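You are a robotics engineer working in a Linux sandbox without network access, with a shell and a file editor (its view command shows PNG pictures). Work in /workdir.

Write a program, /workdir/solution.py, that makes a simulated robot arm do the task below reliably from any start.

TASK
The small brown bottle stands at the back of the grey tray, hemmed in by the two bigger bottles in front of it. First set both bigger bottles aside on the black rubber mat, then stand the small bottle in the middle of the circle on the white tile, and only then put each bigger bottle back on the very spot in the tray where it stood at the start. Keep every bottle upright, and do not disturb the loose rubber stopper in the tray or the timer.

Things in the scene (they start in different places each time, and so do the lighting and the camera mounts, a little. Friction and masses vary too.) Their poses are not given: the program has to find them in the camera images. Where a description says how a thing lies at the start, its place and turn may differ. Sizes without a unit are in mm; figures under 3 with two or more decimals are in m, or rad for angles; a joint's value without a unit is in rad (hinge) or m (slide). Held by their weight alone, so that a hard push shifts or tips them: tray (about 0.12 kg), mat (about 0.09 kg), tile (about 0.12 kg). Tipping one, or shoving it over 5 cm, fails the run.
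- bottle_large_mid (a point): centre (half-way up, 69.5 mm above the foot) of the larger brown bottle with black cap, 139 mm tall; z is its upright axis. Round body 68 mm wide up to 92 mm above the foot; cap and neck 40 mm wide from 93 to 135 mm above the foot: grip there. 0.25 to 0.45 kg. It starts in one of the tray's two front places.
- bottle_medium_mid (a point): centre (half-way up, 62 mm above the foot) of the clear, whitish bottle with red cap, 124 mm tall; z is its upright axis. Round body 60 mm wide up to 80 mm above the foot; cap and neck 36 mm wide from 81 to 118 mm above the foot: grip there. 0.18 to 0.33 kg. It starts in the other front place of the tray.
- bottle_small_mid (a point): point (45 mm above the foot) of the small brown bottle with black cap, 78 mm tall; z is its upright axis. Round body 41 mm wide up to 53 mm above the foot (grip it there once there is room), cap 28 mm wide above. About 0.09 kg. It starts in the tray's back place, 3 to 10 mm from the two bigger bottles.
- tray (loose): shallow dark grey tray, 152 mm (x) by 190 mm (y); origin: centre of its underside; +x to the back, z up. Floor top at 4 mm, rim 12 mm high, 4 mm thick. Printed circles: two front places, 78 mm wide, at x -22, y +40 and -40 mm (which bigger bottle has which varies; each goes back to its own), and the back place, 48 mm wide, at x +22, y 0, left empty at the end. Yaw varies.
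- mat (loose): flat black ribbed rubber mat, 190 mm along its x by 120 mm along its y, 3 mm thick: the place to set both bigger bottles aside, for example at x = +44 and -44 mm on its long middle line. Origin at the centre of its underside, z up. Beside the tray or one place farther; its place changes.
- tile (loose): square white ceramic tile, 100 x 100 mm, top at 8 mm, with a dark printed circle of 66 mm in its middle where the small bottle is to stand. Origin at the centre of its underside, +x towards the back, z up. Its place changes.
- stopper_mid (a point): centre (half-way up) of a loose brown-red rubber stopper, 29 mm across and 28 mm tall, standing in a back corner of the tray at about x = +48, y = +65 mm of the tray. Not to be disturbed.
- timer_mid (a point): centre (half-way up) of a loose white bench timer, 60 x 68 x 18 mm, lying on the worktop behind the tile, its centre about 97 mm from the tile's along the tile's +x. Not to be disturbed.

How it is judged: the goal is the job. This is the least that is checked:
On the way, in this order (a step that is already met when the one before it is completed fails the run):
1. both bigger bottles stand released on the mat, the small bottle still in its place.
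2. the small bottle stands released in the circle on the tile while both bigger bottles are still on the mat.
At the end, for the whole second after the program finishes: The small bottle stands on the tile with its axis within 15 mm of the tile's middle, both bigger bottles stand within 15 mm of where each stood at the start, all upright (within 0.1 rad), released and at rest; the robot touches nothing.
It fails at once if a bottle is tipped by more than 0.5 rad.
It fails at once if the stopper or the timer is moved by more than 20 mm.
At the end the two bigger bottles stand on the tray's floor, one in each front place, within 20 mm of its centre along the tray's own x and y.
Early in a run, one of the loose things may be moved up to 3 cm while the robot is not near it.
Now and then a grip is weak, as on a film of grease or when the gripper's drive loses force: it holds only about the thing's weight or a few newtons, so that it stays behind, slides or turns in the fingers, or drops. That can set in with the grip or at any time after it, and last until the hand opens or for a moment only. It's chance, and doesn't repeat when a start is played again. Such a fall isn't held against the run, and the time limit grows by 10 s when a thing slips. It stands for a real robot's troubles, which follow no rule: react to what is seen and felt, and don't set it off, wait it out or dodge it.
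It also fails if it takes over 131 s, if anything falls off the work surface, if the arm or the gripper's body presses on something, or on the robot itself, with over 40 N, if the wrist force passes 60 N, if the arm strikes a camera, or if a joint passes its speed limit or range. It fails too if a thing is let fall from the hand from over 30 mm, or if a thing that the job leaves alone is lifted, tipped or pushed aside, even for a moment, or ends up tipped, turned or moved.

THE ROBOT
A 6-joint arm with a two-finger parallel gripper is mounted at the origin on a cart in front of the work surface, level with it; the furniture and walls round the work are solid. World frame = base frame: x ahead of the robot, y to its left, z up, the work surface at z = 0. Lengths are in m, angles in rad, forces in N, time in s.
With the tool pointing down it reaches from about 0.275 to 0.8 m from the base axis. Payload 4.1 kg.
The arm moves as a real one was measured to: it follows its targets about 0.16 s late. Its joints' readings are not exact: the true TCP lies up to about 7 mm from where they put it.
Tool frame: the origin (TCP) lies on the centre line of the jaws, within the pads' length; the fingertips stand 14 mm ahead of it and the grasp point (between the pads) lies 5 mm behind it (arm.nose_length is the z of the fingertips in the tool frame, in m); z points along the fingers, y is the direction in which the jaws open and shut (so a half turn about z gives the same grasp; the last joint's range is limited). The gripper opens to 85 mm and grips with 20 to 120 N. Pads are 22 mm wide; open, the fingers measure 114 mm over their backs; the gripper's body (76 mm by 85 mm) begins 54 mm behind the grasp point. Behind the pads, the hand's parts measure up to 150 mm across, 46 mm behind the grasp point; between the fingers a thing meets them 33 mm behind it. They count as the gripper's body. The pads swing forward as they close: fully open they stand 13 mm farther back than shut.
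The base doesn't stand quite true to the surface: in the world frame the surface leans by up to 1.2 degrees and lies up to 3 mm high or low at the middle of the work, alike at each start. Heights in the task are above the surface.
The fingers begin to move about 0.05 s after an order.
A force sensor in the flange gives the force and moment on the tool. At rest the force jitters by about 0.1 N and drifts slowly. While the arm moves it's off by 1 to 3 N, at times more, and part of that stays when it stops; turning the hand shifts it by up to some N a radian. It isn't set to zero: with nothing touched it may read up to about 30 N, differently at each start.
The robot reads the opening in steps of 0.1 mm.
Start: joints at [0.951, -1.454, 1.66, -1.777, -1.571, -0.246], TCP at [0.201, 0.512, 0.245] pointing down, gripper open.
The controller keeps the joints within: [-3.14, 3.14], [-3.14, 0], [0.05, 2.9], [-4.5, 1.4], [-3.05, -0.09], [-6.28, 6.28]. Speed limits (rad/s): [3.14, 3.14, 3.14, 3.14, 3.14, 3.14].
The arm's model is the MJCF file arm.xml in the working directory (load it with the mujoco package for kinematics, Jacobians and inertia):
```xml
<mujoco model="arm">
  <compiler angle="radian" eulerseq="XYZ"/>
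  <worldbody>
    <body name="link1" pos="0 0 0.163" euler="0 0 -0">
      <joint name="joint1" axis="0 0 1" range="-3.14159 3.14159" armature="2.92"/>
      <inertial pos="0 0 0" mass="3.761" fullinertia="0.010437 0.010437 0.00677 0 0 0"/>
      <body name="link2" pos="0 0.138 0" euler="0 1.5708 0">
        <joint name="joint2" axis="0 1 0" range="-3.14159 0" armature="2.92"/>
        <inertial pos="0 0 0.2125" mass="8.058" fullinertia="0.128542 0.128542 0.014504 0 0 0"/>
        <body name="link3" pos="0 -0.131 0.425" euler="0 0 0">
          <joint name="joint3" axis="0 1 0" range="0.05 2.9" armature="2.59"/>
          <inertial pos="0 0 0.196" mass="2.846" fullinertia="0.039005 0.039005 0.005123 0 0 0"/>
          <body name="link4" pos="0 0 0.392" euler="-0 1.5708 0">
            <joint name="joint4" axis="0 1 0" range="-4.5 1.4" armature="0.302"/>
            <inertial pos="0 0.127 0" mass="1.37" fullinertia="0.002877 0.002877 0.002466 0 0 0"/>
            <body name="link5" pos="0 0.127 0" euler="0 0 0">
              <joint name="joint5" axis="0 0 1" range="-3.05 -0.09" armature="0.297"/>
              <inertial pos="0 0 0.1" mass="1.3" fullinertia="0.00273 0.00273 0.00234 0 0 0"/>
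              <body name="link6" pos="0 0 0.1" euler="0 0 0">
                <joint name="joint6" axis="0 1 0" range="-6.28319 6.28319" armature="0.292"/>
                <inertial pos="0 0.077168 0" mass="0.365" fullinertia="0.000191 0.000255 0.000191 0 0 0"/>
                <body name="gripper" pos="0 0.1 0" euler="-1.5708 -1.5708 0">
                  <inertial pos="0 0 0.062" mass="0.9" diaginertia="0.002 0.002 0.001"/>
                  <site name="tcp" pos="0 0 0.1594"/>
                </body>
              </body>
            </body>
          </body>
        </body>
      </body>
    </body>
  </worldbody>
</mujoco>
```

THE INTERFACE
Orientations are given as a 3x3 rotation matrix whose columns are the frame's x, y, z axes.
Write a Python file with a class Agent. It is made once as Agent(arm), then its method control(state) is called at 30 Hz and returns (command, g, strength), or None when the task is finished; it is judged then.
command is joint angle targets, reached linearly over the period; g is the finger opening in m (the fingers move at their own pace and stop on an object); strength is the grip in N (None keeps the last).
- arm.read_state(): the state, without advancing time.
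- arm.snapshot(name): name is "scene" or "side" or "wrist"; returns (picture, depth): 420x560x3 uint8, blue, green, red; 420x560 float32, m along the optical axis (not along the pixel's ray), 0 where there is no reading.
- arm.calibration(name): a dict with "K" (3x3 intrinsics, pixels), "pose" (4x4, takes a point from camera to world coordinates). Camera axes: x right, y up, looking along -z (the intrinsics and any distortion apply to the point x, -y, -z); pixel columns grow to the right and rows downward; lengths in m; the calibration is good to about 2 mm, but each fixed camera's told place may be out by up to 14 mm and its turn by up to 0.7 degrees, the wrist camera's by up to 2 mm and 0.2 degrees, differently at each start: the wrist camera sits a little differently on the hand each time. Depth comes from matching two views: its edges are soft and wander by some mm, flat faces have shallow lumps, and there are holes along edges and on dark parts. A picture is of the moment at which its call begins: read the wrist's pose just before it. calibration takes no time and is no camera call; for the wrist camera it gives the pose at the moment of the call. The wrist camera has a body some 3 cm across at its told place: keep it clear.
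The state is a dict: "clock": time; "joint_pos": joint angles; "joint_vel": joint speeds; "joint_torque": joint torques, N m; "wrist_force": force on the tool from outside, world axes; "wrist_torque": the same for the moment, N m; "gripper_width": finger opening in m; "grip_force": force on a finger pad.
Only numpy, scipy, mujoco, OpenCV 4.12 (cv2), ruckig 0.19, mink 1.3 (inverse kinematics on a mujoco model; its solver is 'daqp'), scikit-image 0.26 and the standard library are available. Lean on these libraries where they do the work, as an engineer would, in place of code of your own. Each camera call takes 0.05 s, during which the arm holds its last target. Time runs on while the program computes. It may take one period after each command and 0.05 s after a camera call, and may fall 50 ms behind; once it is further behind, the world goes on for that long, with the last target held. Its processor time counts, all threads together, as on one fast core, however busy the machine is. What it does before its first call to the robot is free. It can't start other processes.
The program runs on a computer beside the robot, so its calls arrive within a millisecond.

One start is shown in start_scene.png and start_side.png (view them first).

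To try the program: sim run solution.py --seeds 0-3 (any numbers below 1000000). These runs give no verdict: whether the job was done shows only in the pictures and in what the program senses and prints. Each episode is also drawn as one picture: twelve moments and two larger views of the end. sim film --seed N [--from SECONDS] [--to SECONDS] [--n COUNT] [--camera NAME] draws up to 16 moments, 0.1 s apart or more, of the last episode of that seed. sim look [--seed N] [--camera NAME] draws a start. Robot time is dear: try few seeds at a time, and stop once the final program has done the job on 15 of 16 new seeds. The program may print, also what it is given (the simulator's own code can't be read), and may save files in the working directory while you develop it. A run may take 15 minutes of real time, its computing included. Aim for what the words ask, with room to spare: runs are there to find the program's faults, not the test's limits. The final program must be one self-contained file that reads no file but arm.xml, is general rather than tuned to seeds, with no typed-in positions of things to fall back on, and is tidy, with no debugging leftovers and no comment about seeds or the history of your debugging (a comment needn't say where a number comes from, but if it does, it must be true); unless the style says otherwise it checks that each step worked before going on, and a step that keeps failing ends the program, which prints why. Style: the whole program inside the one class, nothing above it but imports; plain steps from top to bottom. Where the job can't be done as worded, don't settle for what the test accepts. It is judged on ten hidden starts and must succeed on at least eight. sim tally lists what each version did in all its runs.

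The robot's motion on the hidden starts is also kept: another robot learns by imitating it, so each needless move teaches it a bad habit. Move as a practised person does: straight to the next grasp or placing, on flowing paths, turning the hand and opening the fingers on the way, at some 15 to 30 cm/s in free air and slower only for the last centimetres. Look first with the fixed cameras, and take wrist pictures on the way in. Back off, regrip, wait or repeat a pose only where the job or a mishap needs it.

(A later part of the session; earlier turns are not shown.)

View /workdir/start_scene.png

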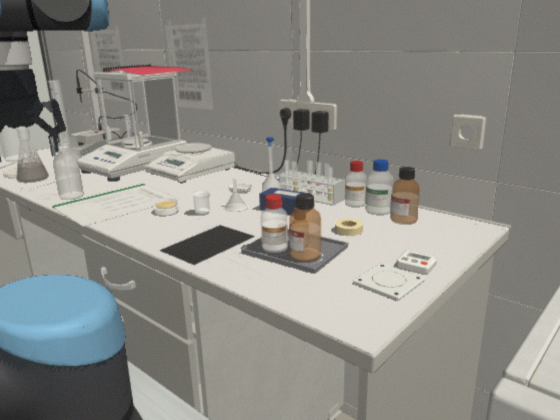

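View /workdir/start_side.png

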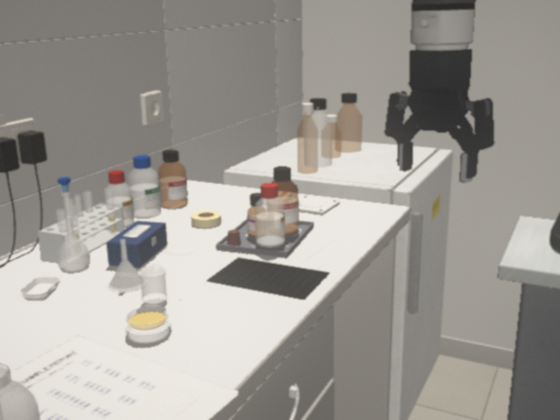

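```bash
cd /workdir; cat > solution.py <<'E'
from itertools import product
from types import SimpleNamespace

import cv2
import mink
import mujoco
import numpy as np
import ruckig
from scipy import ndimage
from scipy.spatial.transform import Rotation


class Agent:
    """Clears two bottles off a tray, moves the small one to the tile and puts the two back.

    The job is a generator that yields one command per period. A hand pose is the vector
    (x, y, z of the grasp point, yaw, lean x, lean y). Heights are measured from the bench.
    """

    # Overall height, body radius, cap radius, width where gripped, height of the grasp point.
    BOTTLES = {
        "large": SimpleNamespace(height=0.139, body=0.034, cap=0.020, width=0.040, grasp=0.118),
        "medium": SimpleNamespace(height=0.124, body=0.030, cap=0.018, width=0.036, grasp=0.104),
        "small": SimpleNamespace(height=0.078, body=0.0205, cap=0.014, width=0.041, grasp=0.052),
    }
    # Size, height of the face that bottles stand on, and the band of heights that marks it.
    PLATES = {
        "tray": SimpleNamespace(size=(0.152, 0.190), top=0.004, band=(0.002, 0.016)),
        "mat": SimpleNamespace(size=(0.190, 0.120), top=0.003, band=(0.0015, 0.0055)),
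        "tile": SimpleNamespace(size=(0.100, 0.100), top=0.008, band=(0.0055, 0.0105)),
    }
    # The hand as upright cylinders: offset along the jaws, radius, underside above grasp point.
    HAND = ((0.032, 0.018, -0.019), (-0.032, 0.018, -0.019),
            (0.055, 0.020, 0.015), (-0.055, 0.020, 0.015), (0.0, 0.048, 0.033))
    GRASP_BEHIND_TCP = 0.005
    REACH = 0.8
    STRENGTH = 60.0
    FINGER_ROOM = 0.026  # opening beyond a bottle's width
    CARRY_HEIGHT = 0.026  # of the foot: clears rim and timer, yet a slipping bottle lands upright
    SPEED = 0.27
    LOOK_EVERY = 0.3
    TRIES = 4

    def __init__(self, arm):
        self.arm = arm
        cv2.setNumThreads(1)
        model = mujoco.MjModel.from_xml_path("arm.xml")
        self.solver = mink.Configuration(model)
        self.gauge = mink.Configuration(model)
        self.task = mink.FrameTask("tcp", "site", position_cost=1.0, orientation_cost=1.0)
        self.limits = [mink.ConfigurationLimit(model)]
        self.random = np.random.default_rng(0)
        self.pixels = np.mgrid[:420, :560].astype(np.float32)

        self.state = arm.read_state()
        self.solver.update(self.state["joint_pos"])
        self.pose = self.measured_pose()
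        self.opening = self.state["gripper_width"]
        self.plane = np.zeros(3)  # the bench: z = plane . (x, y, 1)
        self.plates = {}  # name: (x, y, yaw)
        self.feet = {}  # name: (x, y, height) of a bottle's foot
        self.seen = {}  # name: when the wrist camera last pinned it down
        self.homes = {}  # name: where a bottle first stood, in the tray's frame
        self.held = None
        self.job = self.do_job()

    def control(self, state):
        self.state = state
        try:
            return next(self.job, None)
        except RuntimeError as reason:
            print(f"Stopped at {state['clock']:.1f} s: {reason}")
            return None

    # ---------------------------------------------------------------- the job

    def do_job(self):
        self.survey()
        mat = self.plates["mat"][:2]
        near, far = sorted(("large", "medium"), key=lambda n: self.gap(self.feet[n], mat))
        slots = sorted(((0.044, 0.0), (-0.044, 0.0)),
                       key=lambda s: self.gap(self.on_plate("mat", s), self.feet[far]))

        yield from self.transfer(near, "mat", slots[1])
        yield from self.transfer(far, "mat", slots[0])
        yield from self.transfer("small", "tile", (0.0, 0.0))
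        yield from self.transfer(far, "tray", self.homes[far])
        yield from self.transfer(near, "tray", self.homes[near])
        yield from self.withdraw(0.07)
        print(f"Done at {self.state['clock']:.1f} s")

    def transfer(self, name, plate, spot):
        """Stands a bottle on a spot of a plate, taking it up again after a mishap."""
        for _ in range(self.TRIES):
            yield from self.reach_for(name)
            if name not in self.homes:
                x, y, yaw = self.plates["tray"]
                self.homes[name] = self.turn(self.feet[name][:2] - (x, y), -yaw)
            trouble = yield from self.grip(name)
            if not trouble:
                trouble = yield from self.carry(name, plate, spot)
            yield from self.release(name)
            if not self.stands_by_hand(name):
                print(f"{self.state['clock']:.1f} s: {name} bottle: {trouble or 'lost from view'}")
                yield from self.search_for(name)
            miss = self.gap(self.feet[name], self.on_plate(plate, spot))
            print(f"{self.state['clock']:.1f} s: {name} bottle stands {miss * 1000:.1f} mm from "
                  f"its spot on the {plate}" + (f" ({trouble})" if trouble else ""))
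            if miss < 0.007:
                return
        raise RuntimeError(f"the {name} bottle could not be stood on the {plate}")

    def reach_for(self, name):
        bottle = self.BOTTLES[name]
        yaw = self.roomy_yaw(name, self.feet[name])

        def aim():
            point = self.in_world(self.feet[name]) + bottle.grasp * self.up()
            return np.r_[point, yaw, self.up()[:2]]

        route = self.plan_reach(name, aim())
        trouble = yield from self.follow(route, aim, name, bottle.width + self.FINGER_ROOM)
        if trouble:
            raise RuntimeError(f"reaching for the {name} bottle: {trouble}")

    def grip(self, name):
        bottle = self.BOTTLES[name]
        yield from self.settle(0.004)
        self.opening = 0.0
        for _ in range(30):
            before = self.state["gripper_width"]
            yield self.command()
            width = self.state["gripper_width"]
            if width < bottle.width + 0.005 and before - width < 0.0003:
                break
        if abs(width - bottle.width) > 0.005:
            return f"the fingers stopped at {width * 1000:.0f} mm"
        self.held = SimpleNamespace(name=name, width=width, top=None, axis=None, slide=0.0)
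        if not self.see_held(self.view("wrist")):
            return "its cap is not between the fingers"
        return None

    def carry(self, name, plate, spot):
        yaw = self.roomy_yaw(name, self.on_plate(plate, spot))

        def aim():
            return self.pose_to_stand(np.r_[self.on_plate(plate, spot), self.PLATES[plate].top], yaw)

        trouble = yield from self.follow(self.plan_carry(name, aim()), aim, plate)
        yield from self.settle(0.001)
        return trouble

    def release(self, name):
        self.held = None
        self.opening = self.BOTTLES[name].width + self.FINGER_ROOM
        for _ in range(30):
            yield self.command()
            if self.state["gripper_width"] > self.opening - 0.012:
                return

    def stands_by_hand(self, name):
        return self.find_standing(self.view("wrist"), name, 0.04)

    def search_for(self, name):
        yield from self.withdraw(0.08)
        if not self.find_standing(self.view("wrist"), name, 0.12):
            raise RuntimeError(f"the {name} bottle is not standing anywhere near the hand")

    def withdraw(self, rise):
        end = self.pose + (0, 0, rise, 0, 0, 0)
        yield from self.follow(self.smooth([self.pose, end], 0.01), lambda: end)
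        yield from self.settle(0.003)

    # ---------------------------------------------------------------- moving

    def follow(self, route, aim, target=None, opening=None):
        """Runs along a route, bending it towards aim() as wrist pictures come in.

        The final descent waits until the target has been seen. Returns what went wrong, if anything.
        """
        motion, now, then = ruckig.Ruckig(7, 1 / 120), ruckig.InputParameter(7), ruckig.OutputParameter(7)
        now.synchronization = ruckig.Synchronization.No
        now.max_acceleration = [0.8] + [0.5] * 3 + [2.0] * 3
        now.max_jerk = [10.0] + [6.0] * 3 + [20.0] * 3
        began = self.state["clock"]
        last_look, looked, start_height = -np.inf, False, self.pose[2]
        rest_force = self.state["wrist_force"]
        length = route.along[-1]
        while self.state["clock"] < began + 10.0:
            clock, done = self.state["clock"], now.current_position[0]
            shift = aim() - route.poses[-1]
            lagging = np.linalg.norm((shift - now.current_position[1:])[:3]) > 0.012
            ready = target is None or (self.seen.get(target, -1) > began and not lagging)
            stop = length if ready or done > route.descent else route.descent
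            now.target_position = [stop, *shift]
            ahead = done + 0.06 * now.current_velocity[0]
            now.max_velocity = [np.interp(ahead, route.along, route.speed)] + [0.1] * 3 + [0.5] * 3

            if self.held:
                due = self.measured_pose()[2] > start_height + 0.002 or last_look > 0
            else:
                due = target is not None and length - done < 0.32 and done > 0.04
            look = due and clock > last_look + self.LOOK_EVERY and length - done > 0.008

            # The target is held during a picture, so half of that time is made up on either side.
            for _ in range(4 + 3 * look + 3 * looked):
                result = motion.update(now, then)
                then.pass_to_input(now)
            done = now.current_position[0]
            self.pose = np.array([np.interp(done, route.along, c) for c in route.poses.T])
            self.pose += np.interp(done, route.along, route.blend) * np.array(now.current_position[1:])
            if opening and done > route.ascent:
                self.opening = opening
            yield self.command()

            looked = look
            if look:
                last_look = self.state["clock"]
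                view = self.view("wrist")
                self.see_scene(view)
                if self.held and not self.see_held(view):
                    return "it left the fingers"
            if self.held and self.state["gripper_width"] < self.held.width - 0.006:
                return "it left the fingers"
            if np.linalg.norm(self.state["wrist_force"] - rest_force) > 25.0:
                self.pose = self.measured_pose()
                return "the hand met something"
            if result == ruckig.Result.Finished and stop == length:
                return None
        return f"the {target} could not be made out"

    def settle(self, within):
        for _ in range(15):
            if np.linalg.norm((self.measured_pose() - self.pose)[:3]) < within:
                return
            yield self.command()

    def command(self):
        frame = self.hand_frame(self.pose)
        tcp = self.pose[:3] + self.GRASP_BEHIND_TCP * frame[:, 2]
        self.task.set_target(mink.SE3.from_rotation_and_translation(mink.SO3.from_matrix(frame), tcp))
        for _ in range(2):
            step = mink.solve_ik(self.solver, [self.task], 1.0, "daqp", 1e-8, limits=self.limits)
            self.solver.integrate_inplace(step, 1.0)
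        return self.solver.q, self.opening, self.STRENGTH

    def measured_pose(self):
        self.gauge.update(self.state["joint_pos"])
        tcp = self.gauge.get_transform_frame_to_world("tcp", "site").as_matrix()
        point = tcp[:3, 3] - self.GRASP_BEHIND_TCP * tcp[:3, 2]
        return np.r_[point, np.arctan2(tcp[1, 0], tcp[0, 0]), -tcp[:2, 2]]

    # ---------------------------------------------------------------- planning

    def roomy_yaw(self, name, place):
        """The nearest yaw at which the jaws work across the line to the closest other bottle."""
        yaw = self.pose[3]
        other = min((f for n, f in self.feet.items() if n != name and n != "small"),
                    key=lambda foot: self.gap(foot, place))
        if self.gap(other, place) > 0.14:
            return yaw
        row = np.arctan2(other[1] - place[1], other[0] - place[0])
        off = (yaw - row + np.pi / 2) % np.pi - np.pi / 2
        return yaw - off + np.clip(off, -0.5, 0.5)

    def pose_to_stand(self, foot, yaw):
        """The hand pose that stands the held bottle upright with its foot at (x, y, height)."""
        held = self.held
        level = self.hand_frame(np.r_[0, 0, 0, yaw, self.up()[:2]])
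        frame = level @ Rotation.align_vectors([(0, 0, -1)], [held.axis])[0].as_matrix()
        sole = held.top - self.BOTTLES[held.name].height * held.axis
        return np.r_[self.in_world(foot) - frame @ sole, yaw, -frame[:2, 2]]

    def obstacles(self, skip=None):
        """What stands among the plates, as rows of x, y, radius, height."""
        rows = [(*foot[:2], self.BOTTLES[n].body, foot[2] + self.BOTTLES[n].height)
                for n, foot in self.feet.items() if n != skip]
        rows.append((*self.on_plate("tray", (0.048, 0.065)), 0.020, 0.032))  # stopper
        rows.append((*self.on_plate("tile", (0.097, 0.0)), 0.045, 0.018))  # timer
        return np.array(rows)

    def gaps(self, poses, parts, obstacles):
        """Level distance of each part of the hand from each obstacle: (..., part, obstacle)."""
        offset, radius = np.array(parts, np.float32).T[:2]
        poses, obstacles = poses.astype(np.float32), obstacles.astype(np.float32)
        x = poses[..., 0, None] + offset * np.sin(poses[..., 3, None])
        y = poses[..., 1, None] - offset * np.cos(poses[..., 3, None])
        apart = np.sqrt((x[..., None] - obstacles[:, 0]) ** 2 + (y[..., None] - obstacles[:, 1]) ** 2)
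        return apart - radius[:, None] - obstacles[:, 2]

    def plan_reach(self, name, end):
        """Up off the last bottle, straight across above everything, and down round the next."""
        poses = np.linspace(self.pose, end, 40)
        obstacles = self.obstacles()
        over = obstacles[:, 3] - np.array(self.HAND)[:, 2, None] + 0.028
        heights = np.where(self.gaps(poses, self.HAND, obstacles) < 0.015, over, 0).max((1, 2))
        if self.gap(self.pose, end) < 0.008:
            return self.smooth([self.pose, end], 0.005)
        return self.arch(poses, heights, 0.022)

    def plan_carry(self, name, end):
        """The shortest low curve that keeps the bottle over the bench and away from things."""
        bottle = self.BOTTLES[name]
        hang = bottle.height + self.held.top[2]
        parts = ((0.0, bottle.body, -hang),) + self.HAND
        chord = (end - self.pose)[:2]
        across = self.turn(chord, np.pi / 2) / max(np.linalg.norm(chord), 1e-6)
        handles = np.array([ahead * chord + aside * across for ahead, aside in product(
            (0.05, 0.33), (0, 0.03, -0.03, 0.06, -0.06, 0.1, -0.1, 0.14, -0.14, 0.19, -0.19))])
        first, second = np.array(list(product(handles, handles))).transpose(1, 0, 2)[:, :, None]
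        t = np.linspace(0, 1, 32)[:, None]
        poses = np.tile(self.pose + t * (end - self.pose), (len(first), 1, 1))
        poses[..., :2] = (self.pose[:2] + t * t * (3 - 2 * t) * chord
                          + 3 * t * (1 - t) * ((1 - t) * first - t * second))
        steps = np.linalg.norm(np.diff(poses[..., :2], axis=1, prepend=poses[:, :1, :2]), axis=2)
        gone = steps.cumsum(1)
        length = gone[:, -1:]
        poses[..., 3:] = self.pose[3:] + (gone / np.maximum(length, 1e-6))[..., None] * (end - self.pose)[3:]

        # Close neighbours at either end are allowed, provided the curve leads away from them.
        obstacles = self.obstacles(skip=name)
        gaps = self.gaps(poses, parts, obstacles)
        margin = np.minimum(gaps[:, :1] + 0.25 * gone[..., None, None],
                            gaps[:, -1:] + 0.25 * (length - gone)[..., None, None]).clip(None, 0.020)
        over = obstacles[:, 3] - np.array(parts)[:, 2, None] + 0.014
        low = self.CARRY_HEIGHT + hang
        heights = np.where(gaps < margin - 0.001, over, 0).max((2, 3)).clip(low)
        climb = heights.max(1) - low
        cells = (poses[..., :2] - self.room.corner) / self.room.cell
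        room = ndimage.map_coordinates(self.room.map, cells.transpose(2, 0, 1), order=1)
        cramped = (steps * (bottle.body + 0.025 - room).clip(0)).sum(1)
        bends = np.linalg.norm(np.diff(poses[..., :2], 2, axis=1), axis=2).sum(1)
        best = np.argmin(length[:, 0] + 2.5 * climb + 0.08 * (climb > 0) + 150 * cramped + bends)
        return self.arch(poses[best], heights[best], 0.010)

    def arch(self, poses, heights, rounding):
        """Joins both ends of a level curve by the tautest line that keeps above the heights."""
        gone = np.r_[0, np.linalg.norm(np.diff(poses[:, :2], axis=0), axis=1).cumsum()]
        z = heights + poses[:, :2] @ self.plane[:2] + self.plane[2]
        z[[0, -1]] = np.maximum(z[[0, -1]], poses[[0, -1], 2])
        for i, j in zip(*np.triu_indices(len(z), 2)):
            z[i:j] = np.maximum(z[i:j], np.interp(gone[i:j], gone[[i, j]], z[[i, j]]))
        raised = poses.copy()
        raised[:, 2] = z
        share = gone / max(gone[-1], 1e-6)
        raised[:, 3:] = poses[0, 3:] + share[:, None] * (poses[-1] - poses[0])[3:]
        return self.smooth([poses[0], *raised, poses[-1]], rounding)

    def smooth(self, corners, rounding):
        """Rounds a chain of poses into a route with a speed limit at every millimetre."""
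        corners = np.array(corners)
        marks = np.r_[0, (np.linalg.norm(np.diff(corners[:, :3], axis=0), axis=1) + 1e-6).cumsum()]
        samples = np.linspace(0, marks[-1], int(marks[-1] / 0.001) + 5)
        poses = np.stack([np.interp(samples, marks, c) for c in corners.T], 1)
        pad = int(4000 * rounding) + 1
        padded = np.pad(poses, ((pad, pad), (0, 0)), "reflect", reflect_type="odd")
        poses = ndimage.gaussian_filter1d(padded, 1000 * rounding, axis=0)[pad:-pad]
        along = np.r_[0, (np.linalg.norm(np.diff(poses[:, :3], axis=0), axis=1) + 1e-6).cumsum()]

        heading = np.gradient(poses, along, axis=0)
        bend = np.linalg.norm(np.gradient(heading[:, :3], along, axis=0), axis=1)
        speed = np.minimum.reduce([
            np.sqrt(0.9 / (bend + 1e-6)), 1.5 / (np.abs(heading[:, 3]) + 1e-6),
            0.03 + 4.0 * (along[-1] - along), (0.05 if self.held else 0.15) + 3.0 * along,
        ]).clip(None, self.SPEED)
        braking = speed ** 2 + 1.2 * along
        speed = np.sqrt(np.minimum.accumulate(braking[::-1])[::-1] - 1.2 * along)

        ascent, descent = np.interp(marks[[1, -2]], samples, along)
        share = np.interp(along, (ascent, descent), (0, 1)) if descent > ascent + 0.01 else along / along[-1]
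        return SimpleNamespace(poses=poses, along=along, speed=speed, ascent=ascent, descent=descent,
                               blend=share * share * (3 - 2 * share))

    # ---------------------------------------------------------------- seeing

    def survey(self):
        """Finds everything roughly, and the free part of the bench, with the fixed cameras."""
        views = [self.view("scene"), self.view("side")]
        pair = self.find_cap_pair(views[0]) or self.find_cap_pair(views[1])
        if not pair:
            raise RuntimeError("the two bigger bottles were not found")
        large, medium = pair
        back = self.turn(large - medium, np.pi / 2) / self.gap(large, medium)
        back *= np.sign(back @ large)
        tray = (large + medium) / 2 + 0.022 * back
        self.plates["tray"] = np.r_[tray, np.arctan2(back[1], back[0])]
        for name, place in (("large", large), ("medium", medium), ("small", tray + 0.022 * back)):
            self.feet[name] = np.r_[place, self.PLATES["tray"].top]

        cell = 0.005
        grid = self.grid((self.REACH / 2 + 0.1, 0.0), (self.REACH / 2, self.REACH), cell)
        maps = []
        for view in views:
            height = self.from_above(view, view.height, grid, 0.004)
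            grey = self.from_above(view, view.grey, grid, 0.004)
            bench = np.abs(height) < 0.006
            relief = height - self.local_mean(height, bench & (grey > 0.7), 0.06 / cell)
            flat = (np.abs(height) < 0.014) & ~self.covers("tray", grid, 0.02)
            maps.append(SimpleNamespace(height=height, relief=relief, grey=grey, flat=flat))
        self.find_plate("mat", grid, np.arange(-90, 90, 8),
                        [np.where(m.grey < 0.42, 1, -1) * m.flat for m in maps])
        beside = ~self.covers("mat", grid, 0.005)
        self.find_plate("tile", grid, np.arange(-42, 43, 7),
                        [((m.relief - 0.0035) / 0.002).clip(-1, 1) * (m.flat & beside) for m in maps])

        blocked = np.any([m.height < -0.02 for m in maps], axis=0)
        for view in views:
            tall = view.points[(view.height > 0.015) & (view.height < 0.15)]
            edges = [np.r_[a, a[-1] + cell] - cell / 2 for a in (grid[:, 0, 0], grid[0, :, 1])]
            blocked |= np.histogram2d(tall[:, 0], tall[:, 1], edges)[0] > 2
        timer = self.on_plate("tile", (0.097, 0.0))
        blocked &= ~self.covers("tray", grid, 0.025) & (np.linalg.norm(grid - timer, axis=2) > 0.075)
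        self.room = SimpleNamespace(map=ndimage.distance_transform_edt(~blocked) * cell,
                                    corner=grid[0, 0], cell=cell)

    def find_cap_pair(self, view):
        """The black and the red cap that stand side by side within reach."""
        near = (view.height > 0.105) & (view.height < 0.15)
        near &= np.hypot(view.points[..., 0], view.points[..., 1]) < self.REACH
        blue, green, red = view.picture.astype(np.float32).transpose(2, 0, 1)
        is_red = (red > 2 * green) & (red > 2 * blue) & (green < 1.4 * blue + 5)
        caps = []
        for mask in (near & ~is_red & (view.grey < 0.35) & (view.height > 0.122), near & is_red):
            if mask.sum() < 25:
                return None
            face = np.median(view.points[mask][:, :2], axis=0)
            sight = face - view.pose[:2, 3]
            caps.append(face + 0.012 * sight / np.linalg.norm(sight))
        return caps if 0.06 < self.gap(*caps) < 0.105 else None

    def find_plate(self, name, grid, degrees, evidence):
        """Searches the whole reach for a plate and keeps the best match of any camera."""
        cell, size = grid[1, 0, 0] - grid[0, 0, 0], self.PLATES[name].size
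        reachable = np.linalg.norm(grid, axis=2) < self.REACH - 0.02
        best = 0.25 * np.prod(size) / cell ** 2
        for yaw in np.radians(degrees):
            stencil = self.stencil(size, yaw, cell, 0.015)
            for signs in evidence:
                score = reachable * cv2.filter2D(np.nan_to_num(signs).astype(np.float32), -1, stencil)
                if score.max() > best:
                    best = score.max()
                    self.plates[name] = np.r_[grid.reshape(-1, 2)[score.argmax()], yaw]
        if name not in self.plates:
            raise RuntimeError(f"the {name} was not found")

    def see_scene(self, view):
        """Refreshes every plate and standing bottle that a wrist picture shows."""
        for name, plate in self.PLATES.items():
            def judge(height, band=plate.band):
                return np.where(height < 0.016, np.where((height > band[0]) & (height < band[1]), 1, -1), 0)

            turns = np.radians(np.arange(-6, 7, 2) if name in self.seen else np.arange(-15, 16, 3))
            fit = self.match(view, judge, plate.top, plate.size, self.plates[name], turns, 0.06, 0.002)
            if fit and fit.share > 0.15:
                self.plates[name] = fit.pose
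                if fit.spread < 0.0025:
                    self.seen[name] = view.clock
        for name, foot in self.feet.items():
            if not (self.held and self.held.name == name):
                self.see_cap(view, name, foot, 0.05)

    def see_cap(self, view, name, guess, search):
        """Looks for the flat top of a bottle whose foot is near the guess (x, y, height)."""
        bottle = self.BOTTLES[name]
        top = guess[2] + bottle.height

        def judge(height):
            return np.where(height < top + 0.004, np.where(height > top - 0.003, 1, -1), 0)

        fit = self.match(view, judge, top, bottle.cap, np.r_[guess[:2], 0], [0.0], search, 0.001)
        if not (fit and fit.share > 0.55 and fit.spread < 0.0015):
            return False
        face = self.from_above(view, view.height, self.grid(fit.pose[:2], (0.008, 0.008), 0.001), top)
        floor = np.nanmedian(face) - bottle.height
        self.feet[name] = np.r_[fit.pose[:2] - bottle.height * self.up()[:2], floor]
        self.seen[name] = view.clock
        return True

    def find_standing(self, view, name, search):
        """Looks for a bottle standing near the hand, on any of the levels there are."""
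        return any(self.see_cap(view, name, np.r_[self.pose[:2], floor], search)
                   for floor in (0.004, 0.008, 0.0, 0.012))

    def see_held(self, view):
        """Measures the top of the held bottle in the hand's frame."""
        held, bottle = self.held, self.BOTTLES[self.held.name]
        points = view.points[(view.depth > 0.05) & (view.depth < 0.22)][::2]
        points = (points - view.hand[:3]) @ self.hand_frame(view.hand)
        points = points[(np.abs(points[:, 1]) < 0.6 * bottle.cap) & (np.abs(points[:, 0]) < 0.035)
                        & (points[:, 2] > -0.032) & (points[:, 2] < 0.022)]
        middle = points[np.abs(points[:, 0]) < 0.5 * bottle.cap]
        if len(middle) < 40:
            return False
        face = self.fit_plane(middle, 0.0015)
        top = points[np.abs(points[:, 2] - points[:, :2] @ face[:2] - face[2]) < 0.0015]
        x = np.percentile(top[:, 0], (2, 98)).mean()
        tilt = np.arctan(face[0])
        first = held.top is None
        z = face[2] + face[0] * x
        held.slide += 0.0 if first else z - held.top[2]
        held.top = np.array([x, 0.0, z])
        held.tilt = tilt
        tilt *= abs(tilt) > 0.08
        held.axis = np.array([np.sin(tilt), 0.0, -np.cos(tilt)])
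        return True

    def match(self, view, judge, level, size, guess, turns, search, cell):
        """Fits a flat rectangle or disc near a guess (x, y, yaw), however much of it is hidden.

        judge() turns heights into +1 (on it), -1 (off it) or 0 (hidden). Along a direction that
        the picture leaves open the guess is kept, and the spread of the result is large.
        """
        stencils = [self.stencil(size, guess[2] + turn, cell, 0.004) for turn in turns]
        inset = len(stencils[0]) // 2
        grid = self.grid(guess[:2], (search + inset * cell,) * 2, cell)
        signs = judge(self.from_above(view, view.height, grid, level)).astype(np.float32)
        area = stencils[0].clip(0).sum()
        if (signs > 0).sum() < 0.15 * area:
            return None
        scores = np.array([cv2.matchTemplate(signs, s, cv2.TM_CCORR) for s in stencils])
        k, i, j = np.unravel_index(scores.argmax(), scores.shape)
        votes = signs[i:i + 2 * inset + 1, j:j + 2 * inset + 1] * stencils[k]
        if -votes.clip(None, 0).sum() > 0.15 * votes.clip(0).sum():
            return None
        places = grid[inset:-inset, inset:-inset]
        belief = (scores - scores.max()) / (0.4 * np.sqrt(area))
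        belief -= np.linalg.norm(places - guess[:2], axis=2) / 0.006
        weights = np.exp(belief - belief.max())
        weights /= weights.sum()
        place = np.tensordot(weights.sum(0), places)
        spread = np.sqrt((weights.sum(0) * ((places - place) ** 2).sum(2)).sum())
        return SimpleNamespace(pose=np.r_[place, guess[2] + weights.sum((1, 2)) @ turns], spread=spread,
                               share=(votes.clip(0) * (stencils[k] > 0)).sum() / area)

    def view(self, camera):
        """Takes a picture and works out each pixel's place and its height above the bench."""
        self.state = self.arm.read_state()
        calibration = self.arm.calibration(camera)
        picture, depth = self.arm.snapshot(camera)
        lens, pose = calibration["K"].astype(np.float32), calibration["pose"].astype(np.float32)
        depth = np.where(depth > 0, depth, np.float32(np.nan))
        rows, columns = self.pixels
        points = cv2.transform(np.dstack([(columns - lens[0, 2]) / lens[0, 0] * depth,
                                          (lens[1, 2] - rows) / lens[1, 1] * depth, -depth]), pose[:3])
        grey = cv2.cvtColor(picture, cv2.COLOR_BGR2GRAY).astype(np.float32)

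        sample, shade = points[::4, ::4], grey[::4, ::4]
        low = (np.abs(sample[..., 2]) < 0.04) & (sample[..., 0] > 0)
        low &= np.hypot(sample[..., 0], sample[..., 1]) < self.REACH + 0.1
        plane, white = self.plane, 255.0
        if low.sum() > 600:
            white = np.percentile(shade[low], 85)
            plane = self.fit_plane(sample[low & (shade > 0.75 * white)], 0.0012 if camera == "wrist" else 0.003)
        if camera == "wrist":
            self.plane = plane
        height = points @ np.float32([-plane[0], -plane[1], 1]) - np.float32(plane[2])
        return SimpleNamespace(picture=picture, depth=depth, points=points, height=height, grey=grey / white,
                               lens=lens, pose=pose, plane=plane, hand=self.measured_pose(),
                               clock=self.state["clock"])

    def fit_plane(self, points, tolerance):
        """The plane z = a x + b y + c that most of the points lie on."""
        points = points[::len(points) // 2000 + 1].astype(float)
        terms, z = np.c_[points[:, :2], np.ones(len(points))], points[:, 2]
        triples = self.random.integers(len(z), size=(60, 3))
        planes = (np.linalg.pinv(terms[triples]) @ z[triples, None])[..., 0]
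        plane = planes[(np.abs(terms @ planes.T - z[:, None]) < tolerance).sum(0).argmax()]
        for _ in range(3):
            on = np.abs(terms @ plane - z) < 1.5 * tolerance
            plane = np.linalg.lstsq(terms[on], z[on], rcond=None)[0]
        return plane

    @staticmethod
    def from_above(view, image, grid, level):
        """Resamples an image on a grid of places at a height above the bench."""
        points = np.dstack([grid, grid @ view.plane[:2] + view.plane[2] + level])
        x, y, z = ((points - view.pose[:3, 3]) @ view.pose[:3, :3]).transpose(2, 0, 1)
        distance = np.maximum(-z, 1e-3)
        columns = view.lens[0, 2] + view.lens[0, 0] * x / distance
        rows = view.lens[1, 2] - view.lens[1, 1] * y / distance
        return cv2.remap(image, columns.astype(np.float32), rows.astype(np.float32),
                         cv2.INTER_NEAREST, borderValue=np.nan)

    def stencil(self, size, yaw, cell, border):
        """+1 inside a rectangle (two sizes) or a disc (one radius), -1 in a border round it."""
        is_disc = np.isscalar(size)
        half = (size if is_disc else np.hypot(*size) / 2) + 1.5 * border
        grid = self.grid((0, 0), (half, half), cell)
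        if is_disc:
            outside = np.linalg.norm(grid, axis=2) - size
        else:
            along, across = np.abs(self.turn(grid, -yaw)).transpose(2, 0, 1)
            outside = np.maximum(along - size[0] / 2, across - size[1] / 2)
        return np.interp(outside, (-cell / 2, cell / 2, border, border + cell), (1, -1, -1, 0)).astype(np.float32)

    @staticmethod
    def local_mean(values, valid, blur):
        total = ndimage.gaussian_filter(np.where(valid, values, 0), blur)
        return total / (ndimage.gaussian_filter(valid.astype(np.float32), blur) + 1e-6)

    # ---------------------------------------------------------------- geometry

    def up(self):
        normal = np.r_[-self.plane[:2], 1.0]
        return normal / np.linalg.norm(normal)

    def in_world(self, place):
        """The world point of (x, y, height above the bench)."""
        return np.r_[place[:2], place[2] + self.plane @ (place[0], place[1], 1.0)]

    def on_plate(self, name, spot):
        x, y, yaw = self.plates[name]
        return self.turn(spot, yaw) + (x, y)

    def covers(self, name, places, margin):
        x, y, yaw = self.plates[name]
        return (np.abs(self.turn(places - (x, y), -yaw)) < np.array(self.PLATES[name].size) / 2 + margin).all(-1)

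    @staticmethod
    def hand_frame(pose):
        z = -np.r_[pose[4:], np.sqrt(1 - pose[4:] @ pose[4:])]
        x = np.array([np.cos(pose[3]), np.sin(pose[3]), 0.0])
        x[2] = -(x @ z) / z[2]
        x /= np.linalg.norm(x)
        return np.c_[x, np.cross(z, x), z]

    @staticmethod
    def grid(centre, half, cell):
        x, y = (c + cell * np.arange(-round(h / cell), round(h / cell) + 1) for c, h in zip(centre, half))
        return np.dstack(np.meshgrid(x, y, indexing="ij"))

    @staticmethod
    def turn(points, yaw):
        return np.asarray(points) @ np.array([[np.cos(yaw), np.sin(yaw)], [-np.sin(yaw), np.cos(yaw)]])

    @staticmethod
    def gap(a, b):
        return np.hypot(a[0] - b[0], a[1] - b[1])
E
cat > off.py <<'E'
import pickle,glob,cv2,numpy as np,time
from types import SimpleNamespace as NS
from solution import Agent
np.set_printoptions(precision=4,suppress=True,linewidth=200)
class Arm:
    def __init__(s,d): s.d=d
    def read_state(s): return s.d['state']
    def calibration(s,n): return s.d[n][0]
    def snapshot(s,n): return s.d[n][1:]
def draw(a,d,routes=()):
    g=a.grid((.6,.25),(.3,.45),.002); v=a.view('scene'); im=a.from_above(v,v.picture,g,.004)
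    px=lambda p:(int(round((p[1]-g[0,0,1])/.002)),int(round((p[0]-g[0,0,0])/.002)))
    from scipy import ndimage
    r=ndimage.map_coordinates(a.room.map,((g-a.room.corner)/a.room.cell).transpose(2,0,1),order=1); im[r<.003]=(255,0,255)
    for n,p in a.PLATES.items():
        c=[px(a.on_plate(n,np.array(p.size)*s/2)) for s in ((1,1),(1,-1),(-1,-1),(-1,1))]; cv2.polylines(im,[np.array(c)],True,(0,255,0))
    for x,y,r,h in a.obstacles(): cv2.circle(im,px((x,y)),int(r/.002),(0,0,255))
    for R,c in zip(routes,[(255,0,0),(0,160,255),(0,130,0),(255,255,0),(0,0,200)]): cv2.polylines(im,[np.array([px(p) for p in R.poses])],False,c,2)
    return im[::-1,::-1]
def plans(a):
    import copy
    f0=copy.deepcopy(a.feet); mat=a.plates['mat']
    near,far=sorted(("large","medium"),key=lambda n:a.gap(a.feet[n],mat))
    slots=sorted(((0.044,0.0),(-0.044,0.0)),key=lambda s:a.gap(a.on_plate("mat",s),a.feet[far]))
    R=[]
    for n,p in [(near,a.on_plate('mat',slots[1])),(far,a.on_plate('mat',slots[0])),('small',a.on_plate('tile',(0,0))),(far,f0[far][:2]),(near,f0[near][:2])]:
        b=a.BOTTLES[n]; a.held=None; y=a.roomy_yaw(n,a.feet[n]); e=np.r_[a.feet[n]+(0,0,b.grasp),y,0,0]; t=time.process_time(); r0=a.plan_reach(n,e); t0=time.process_time()-t;a.pose=e
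        a.held=NS(name=n,top=np.array([0,0,b.grasp-b.height]),axis=np.array([0,0,-1.]))
        e=a.pose_to_stand(np.r_[p,.004],a.roomy_yaw(n,p)); t=time.process_time(); r=a.plan_carry(n,e); t=time.process_time()-t
        print('   ',n,'yaw %.2f %.2f'%(y,e[3]),'reach len %.3f zmax %.3f T %.1f'%(r0.along[-1],r0.poses[:,2].max(),np.trapezoid(1/r0.speed,r0.along)),'carry len %.3f foot %.3f T %.1f'%(r.along[-1],r.poses[:,2].max()-b.grasp,np.trapezoid(1/r.speed,r.along)),'cpu %.3f %.3f'%(t0,t))
        a.pose=e; a.feet[n]=np.r_[p,.004]; R.append(r)
    a.feet=f0; return R
if __name__=='__main__':
  ims=[]
  for f in sorted(glob.glob('data/s*.pkl')):
    d=pickle.load(open(f,'rb')); a=Agent(Arm(d)); t=time.process_time(); a.survey(); print(f,round(time.process_time()-t,3),a.plates,a.gap(a.feet['large'],a.feet['medium']))
    if 's2_' in f:
        b=Agent(Arm(dict(d))); b.survey()
        for st,c,I,D in pickle.load(open('fly.pkl','rb'))[1]:
            b.arm.d['state']=st; b.arm.d['wrist']=(c,I,D); t=time.process_time(); b.see_scene(b.view('wrist'))
            print('  %.3f'%(time.process_time()-t),*[f"{n}{'*' if b.seen.get(n)==st['clock'] else ' '}{p}" for n,p in {**b.plates,**b.feet}.items()])
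    ims.append(draw(a,d,plans(a)))
  cv2.imwrite('w.png',np.vstack([np.hstack(ims[i:i+4]) for i in (0,4)]))
E
OMP_NUM_THREADS=1 OPENBLAS_NUM_THREADS=1 python off.py
```

View /workdir/w.png

```text
data/s0_5350.pkl 0.387 {'tray': array([0.5521, 0.0082, 0.2586]), 'mat': array([0.54  , 0.395 , 0.1047]), 'tile': array([ 0.525 ,  0.21  , -0.2443])} 0.07669504
    medium yaw 1.33 1.33 reach len 0.631 zmax 0.250 T 2.8 carry len 0.403 foot 0.026 T 2.2 cpu 0.006 0.018
    large yaw 1.33 0.60 reach len 0.545 zmax 0.190 T 2.6 carry len 0.481 foot 0.026 T 2.4 cpu 0.004 0.013
    small yaw 0.60 0.60 reach len 0.507 zmax 0.190 T 2.4 carry len 0.258 foot 0.026 T 1.6 cpu 0.004 0.013
    large yaw 0.60 0.60 reach len 0.321 zmax 0.190 T 1.7 carry len 0.488 foot 0.026 T 2.5 cpu 0.004 0.015
    medium yaw 0.60 1.33 reach len 0.545 zmax 0.190 T 2.6 carry len 0.460 foot 0.026 T 2.4 cpu 0.005 0.014
data/s1_21720.pkl 0.301 {'tray': array([0.6443, 0.192 , 0.1278]), 'mat': array([ 0.575 ,  0.365 , -0.1745]), 'tile': array([ 0.595 , -0.015 ,  0.2443])} 0.074988656
    medium yaw 1.20 1.20 reach len 0.580 zmax 0.250 T 2.6 carry len 0.202 foot 0.026 T 1.4 cpu 0.005 0.015
    large yaw 1.20 0.33 reach len 0.351 zmax 0.190 T 1.9 carry len 0.262 foot 0.026 T 1.6 cpu 0.004 0.015
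    small yaw 0.33 0.33 reach len 0.312 zmax 0.190 T 1.7 carry len 0.256 foot 0.026 T 1.6 cpu 0.004 0.015
    large yaw 0.33 0.33 reach len 0.496 zmax 0.190 T 2.4 carry len 0.244 foot 0.026 T 1.6 cpu 0.004 0.015
    medium yaw 0.33 1.20 reach len 0.351 zmax 0.190 T 1.9 carry len 0.204 foot 0.026 T 1.4 cpu 0.004 0.014
data/s2_21779.pkl 0.288 {'tray': array([0.5222, 0.2851, 0.103 ]), 'mat': array([ 0.645 , -0.055 , -0.0349]), 'tile': array([0.59, 0.09, 0.  ])} 0.08012851
  0.058 tray*[0.5282 0.2845 0.1023] mat [ 0.645  -0.055  -0.0349] tile*[ 0.5799  0.0893 -0.0458] large [0.4962 0.3227 0.004 ] medium*[0.5098 0.2441 0.0039] small [0.5441 0.2874 0.004 ]
  0.036 tray*[0.5283 0.2844 0.0997] mat [ 0.645  -0.055  -0.0349] tile*[ 0.5799  0.0888 -0.0536] large*[0.5021 0.3219 0.0034] medium [0.5098 0.2441 0.0039] small [0.5441 0.2874 0.004 ]
  0.044 tray*[0.529  0.2831 0.1046] mat [ 0.6442 -0.0561 -0.0369] tile*[ 0.5802  0.0872 -0.0564] large*[0.5033 0.3205 0.0033] medium*[0.5119 0.2426 0.0037] small [0.5441 0.2874 0.004 ]
  0.043 tray*[0.5292 0.2819 0.1082] mat [ 0.6505 -0.0644 -0.0171] tile*[ 0.5803  0.0872 -0.0506] large*[0.5035 0.3206 0.0033] medium*[0.5116 0.2425 0.0037] small [0.5441 0.2874 0.004 ]
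  0.045 tray*[0.5293 0.2817 0.0924] mat*[ 0.6621 -0.0667 -0.0293] tile*[ 0.5806  0.0872 -0.0499] large [0.5035 0.3206 0.0033] medium*[0.5123 0.2419 0.0036] small [0.5441 0.2874 0.004 ]
  0.038 tray*[0.5295 0.2824 0.0909] mat*[ 0.6621 -0.0675 -0.0409] tile*[ 0.5807  0.0872 -0.0509] large [0.5035 0.3206 0.0033] medium*[0.5122 0.2407 0.0037] small [0.5441 0.2874 0.004 ]
  0.035 tray*[0.5305 0.2825 0.0829] mat*[ 0.6627 -0.0675 -0.041 ] tile*[ 0.5827  0.0872 -0.05  ] large [0.5035 0.3206 0.0033] medium [0.5122 0.2407 0.0037] small [0.5441 0.2874 0.004 ]
  0.038 tray*[0.53   0.2842 0.1004] mat*[ 0.6625 -0.0674 -0.0405] tile*[ 0.5814  0.0876 -0.0519] large [0.5035 0.3206 0.0033] medium*[0.5124 0.2422 0.0037] small [0.5441 0.2874 0.004 ]
  0.037 tray*[0.5291 0.2849 0.0965] mat*[ 0.6608 -0.0655 -0.0529] tile*[ 0.5806  0.0885 -0.0373] large [0.5035 0.3206 0.0033] medium*[0.5119 0.2441 0.0038] small [0.5441 0.2874 0.004 ]
  0.029 tray*[0.5283 0.2861 0.0989] mat [ 0.6608 -0.0655 -0.0529] tile*[ 0.5802  0.0892 -0.0513] large [0.5035 0.3206 0.0033] medium [0.5119 0.2441 0.0038] small [0.5441 0.2874 0.004 ]
    medium yaw 1.20 1.20 reach len 0.475 zmax 0.250 T 2.2 carry len 0.411 foot 0.032 T 2.2 cpu 0.004 0.013
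    large yaw 1.20 0.47 reach len 0.535 zmax 0.190 T 2.6 carry len 0.492 foot 0.026 T 2.5 cpu 0.004 0.012
    small yaw 0.47 0.47 reach len 0.470 zmax 0.190 T 2.3 carry len 0.235 foot 0.026 T 1.5 cpu 0.003 0.012
    large yaw 0.47 0.47 reach len 0.292 zmax 0.190 T 1.6 carry len 0.498 foot 0.026 T 2.5 cpu 0.004 0.012
    medium yaw 0.47 1.17 reach len 0.535 zmax 0.190 T 2.6 carry len 0.430 foot 0.038 T 2.2 cpu 0.004 0.012
data/s3_21799.pkl 0.331 {'tray': array([ 0.5366,  0.4156, -0.1917]), 'mat': array([ 0.59  , -0.03  , -0.0349]), 'tile': array([0.59  , 0.125 , 0.1222])} 0.0807923
    medium yaw 1.20 1.20 reach len 0.399 zmax 0.250 T 1.9 carry len 0.479 foot 0.026 T 2.4 cpu 0.007 0.018
    large yaw 1.20 0.47 reach len 0.612 zmax 0.190 T 2.8 carry len 0.544 foot 0.026 T 2.7 cpu 0.006 0.017
    small yaw 0.47 0.47 reach len 0.562 zmax 0.190 T 2.6 carry len 0.365 foot 0.026 T 2.0 cpu 0.006 0.016
    large yaw 0.47 0.47 reach len 0.302 zmax 0.190 T 1.6 carry len 0.525 foot 0.026 T 2.6 cpu 0.006 0.017
    medium yaw 0.47 0.88 reach len 0.612 zmax 0.190 T 2.8 carry len 0.492 foot 0.026 T 2.5 cpu 0.005 0.017
data/s4_22512.pkl 0.313 {'tray': array([0.5835, 0.1297, 0.024 ]), 'mat': array([ 0.57  ,  0.39  , -0.0349]), 'tile': array([ 0.54, -0.06,  0.  ])} 0.07888257
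    medium yaw 1.20 1.20 reach len 0.559 zmax 0.250 T 2.5 carry len 0.257 foot 0.026 T 1.6 cpu 0.004 0.012
    large yaw 1.20 0.47 reach len 0.413 zmax 0.190 T 2.1 carry len 0.359 foot 0.026 T 2.0 cpu 0.003 0.012
    small yaw 0.47 0.47 reach len 0.388 zmax 0.190 T 2.0 carry len 0.253 foot 0.026 T 1.6 cpu 0.003 0.012
    large yaw 0.47 0.47 reach len 0.576 zmax 0.190 T 2.7 carry len 0.352 foot 0.026 T 2.0 cpu 0.004 0.012
    medium yaw 0.47 1.09 reach len 0.414 zmax 0.190 T 2.1 carry len 0.257 foot 0.026 T 1.6 cpu 0.003 0.012
data/s5_27354.pkl 0.297 {'tray': array([ 0.5454, -0.0022, -0.1038]), 'mat': array([ 0.555 ,  0.26  , -0.1745]), 'tile': array([0.52 , 0.475, 0.   ])} 0.073194735
    medium yaw 1.20 1.20 reach len 0.638 zmax 0.250 T 2.8 carry len 0.264 foot 0.026 T 1.6 cpu 0.005 0.013
    large yaw 1.20 0.33 reach len 0.413 zmax 0.190 T 2.1 carry len 0.355 foot 0.026 T 2.0 cpu 0.005 0.012
    small yaw 0.33 0.33 reach len 0.388 zmax 0.190 T 2.0 carry len 0.599 foot 0.057 T 2.9 cpu 0.004 0.012
    large yaw 0.33 0.33 reach len 0.368 zmax 0.190 T 1.9 carry len 0.338 foot 0.026 T 1.9 cpu 0.004 0.013
    medium yaw 0.33 0.97 reach len 0.414 zmax 0.190 T 2.1 carry len 0.264 foot 0.026 T 1.6 cpu 0.004 0.013
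data/s6_27537.pkl 0.289 {'tray': array([ 0.5453,  0.0192, -0.0652]), 'mat': array([ 0.505 ,  0.2   , -0.0349]), 'tile': array([0.52  , 0.37  , 0.2443])} 0.07761634
    large yaw 1.20 1.20 reach len 0.617 zmax 0.250 T 2.8 carry len 0.188 foot 0.026 T 1.4 cpu 0.004 0.012
    medium yaw 1.20 0.47 reach len 0.338 zmax 0.190 T 1.8 carry len 0.281 foot 0.038 T 1.7 cpu 0.004 0.014
    small yaw 0.47 0.47 reach len 0.311 zmax 0.175 T 1.7 carry len 0.478 foot 0.046 T 2.4 cpu 0.004 0.013
    medium yaw 0.47 0.47 reach len 0.304 zmax 0.175 T 1.6 carry len 0.266 foot 0.038 T 1.6 cpu 0.005 0.013
    large yaw 0.47 1.01 reach len 0.338 zmax 0.190 T 1.8 carry len 0.188 foot 0.026 T 1.4 cpu 0.005 0.012
Traceback (most recent call last):
  File "/workdir/off.py", line 36, in <module>
    d=pickle.load(open(f,'rb')); a=Agent(Arm(d)); t=time.process_time(); a.survey(); print(f,round(time.process_time()-t,3),a.plates,a.gap(a.feet['large'],a.feet['medium']))
                                                                         ~~~~~~~~^^
  File "/workdir/solution.py", line 381, in survey
    raise RuntimeError("the two bigger bottles were not found")
RuntimeError: the two bigger bottles were not found
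```

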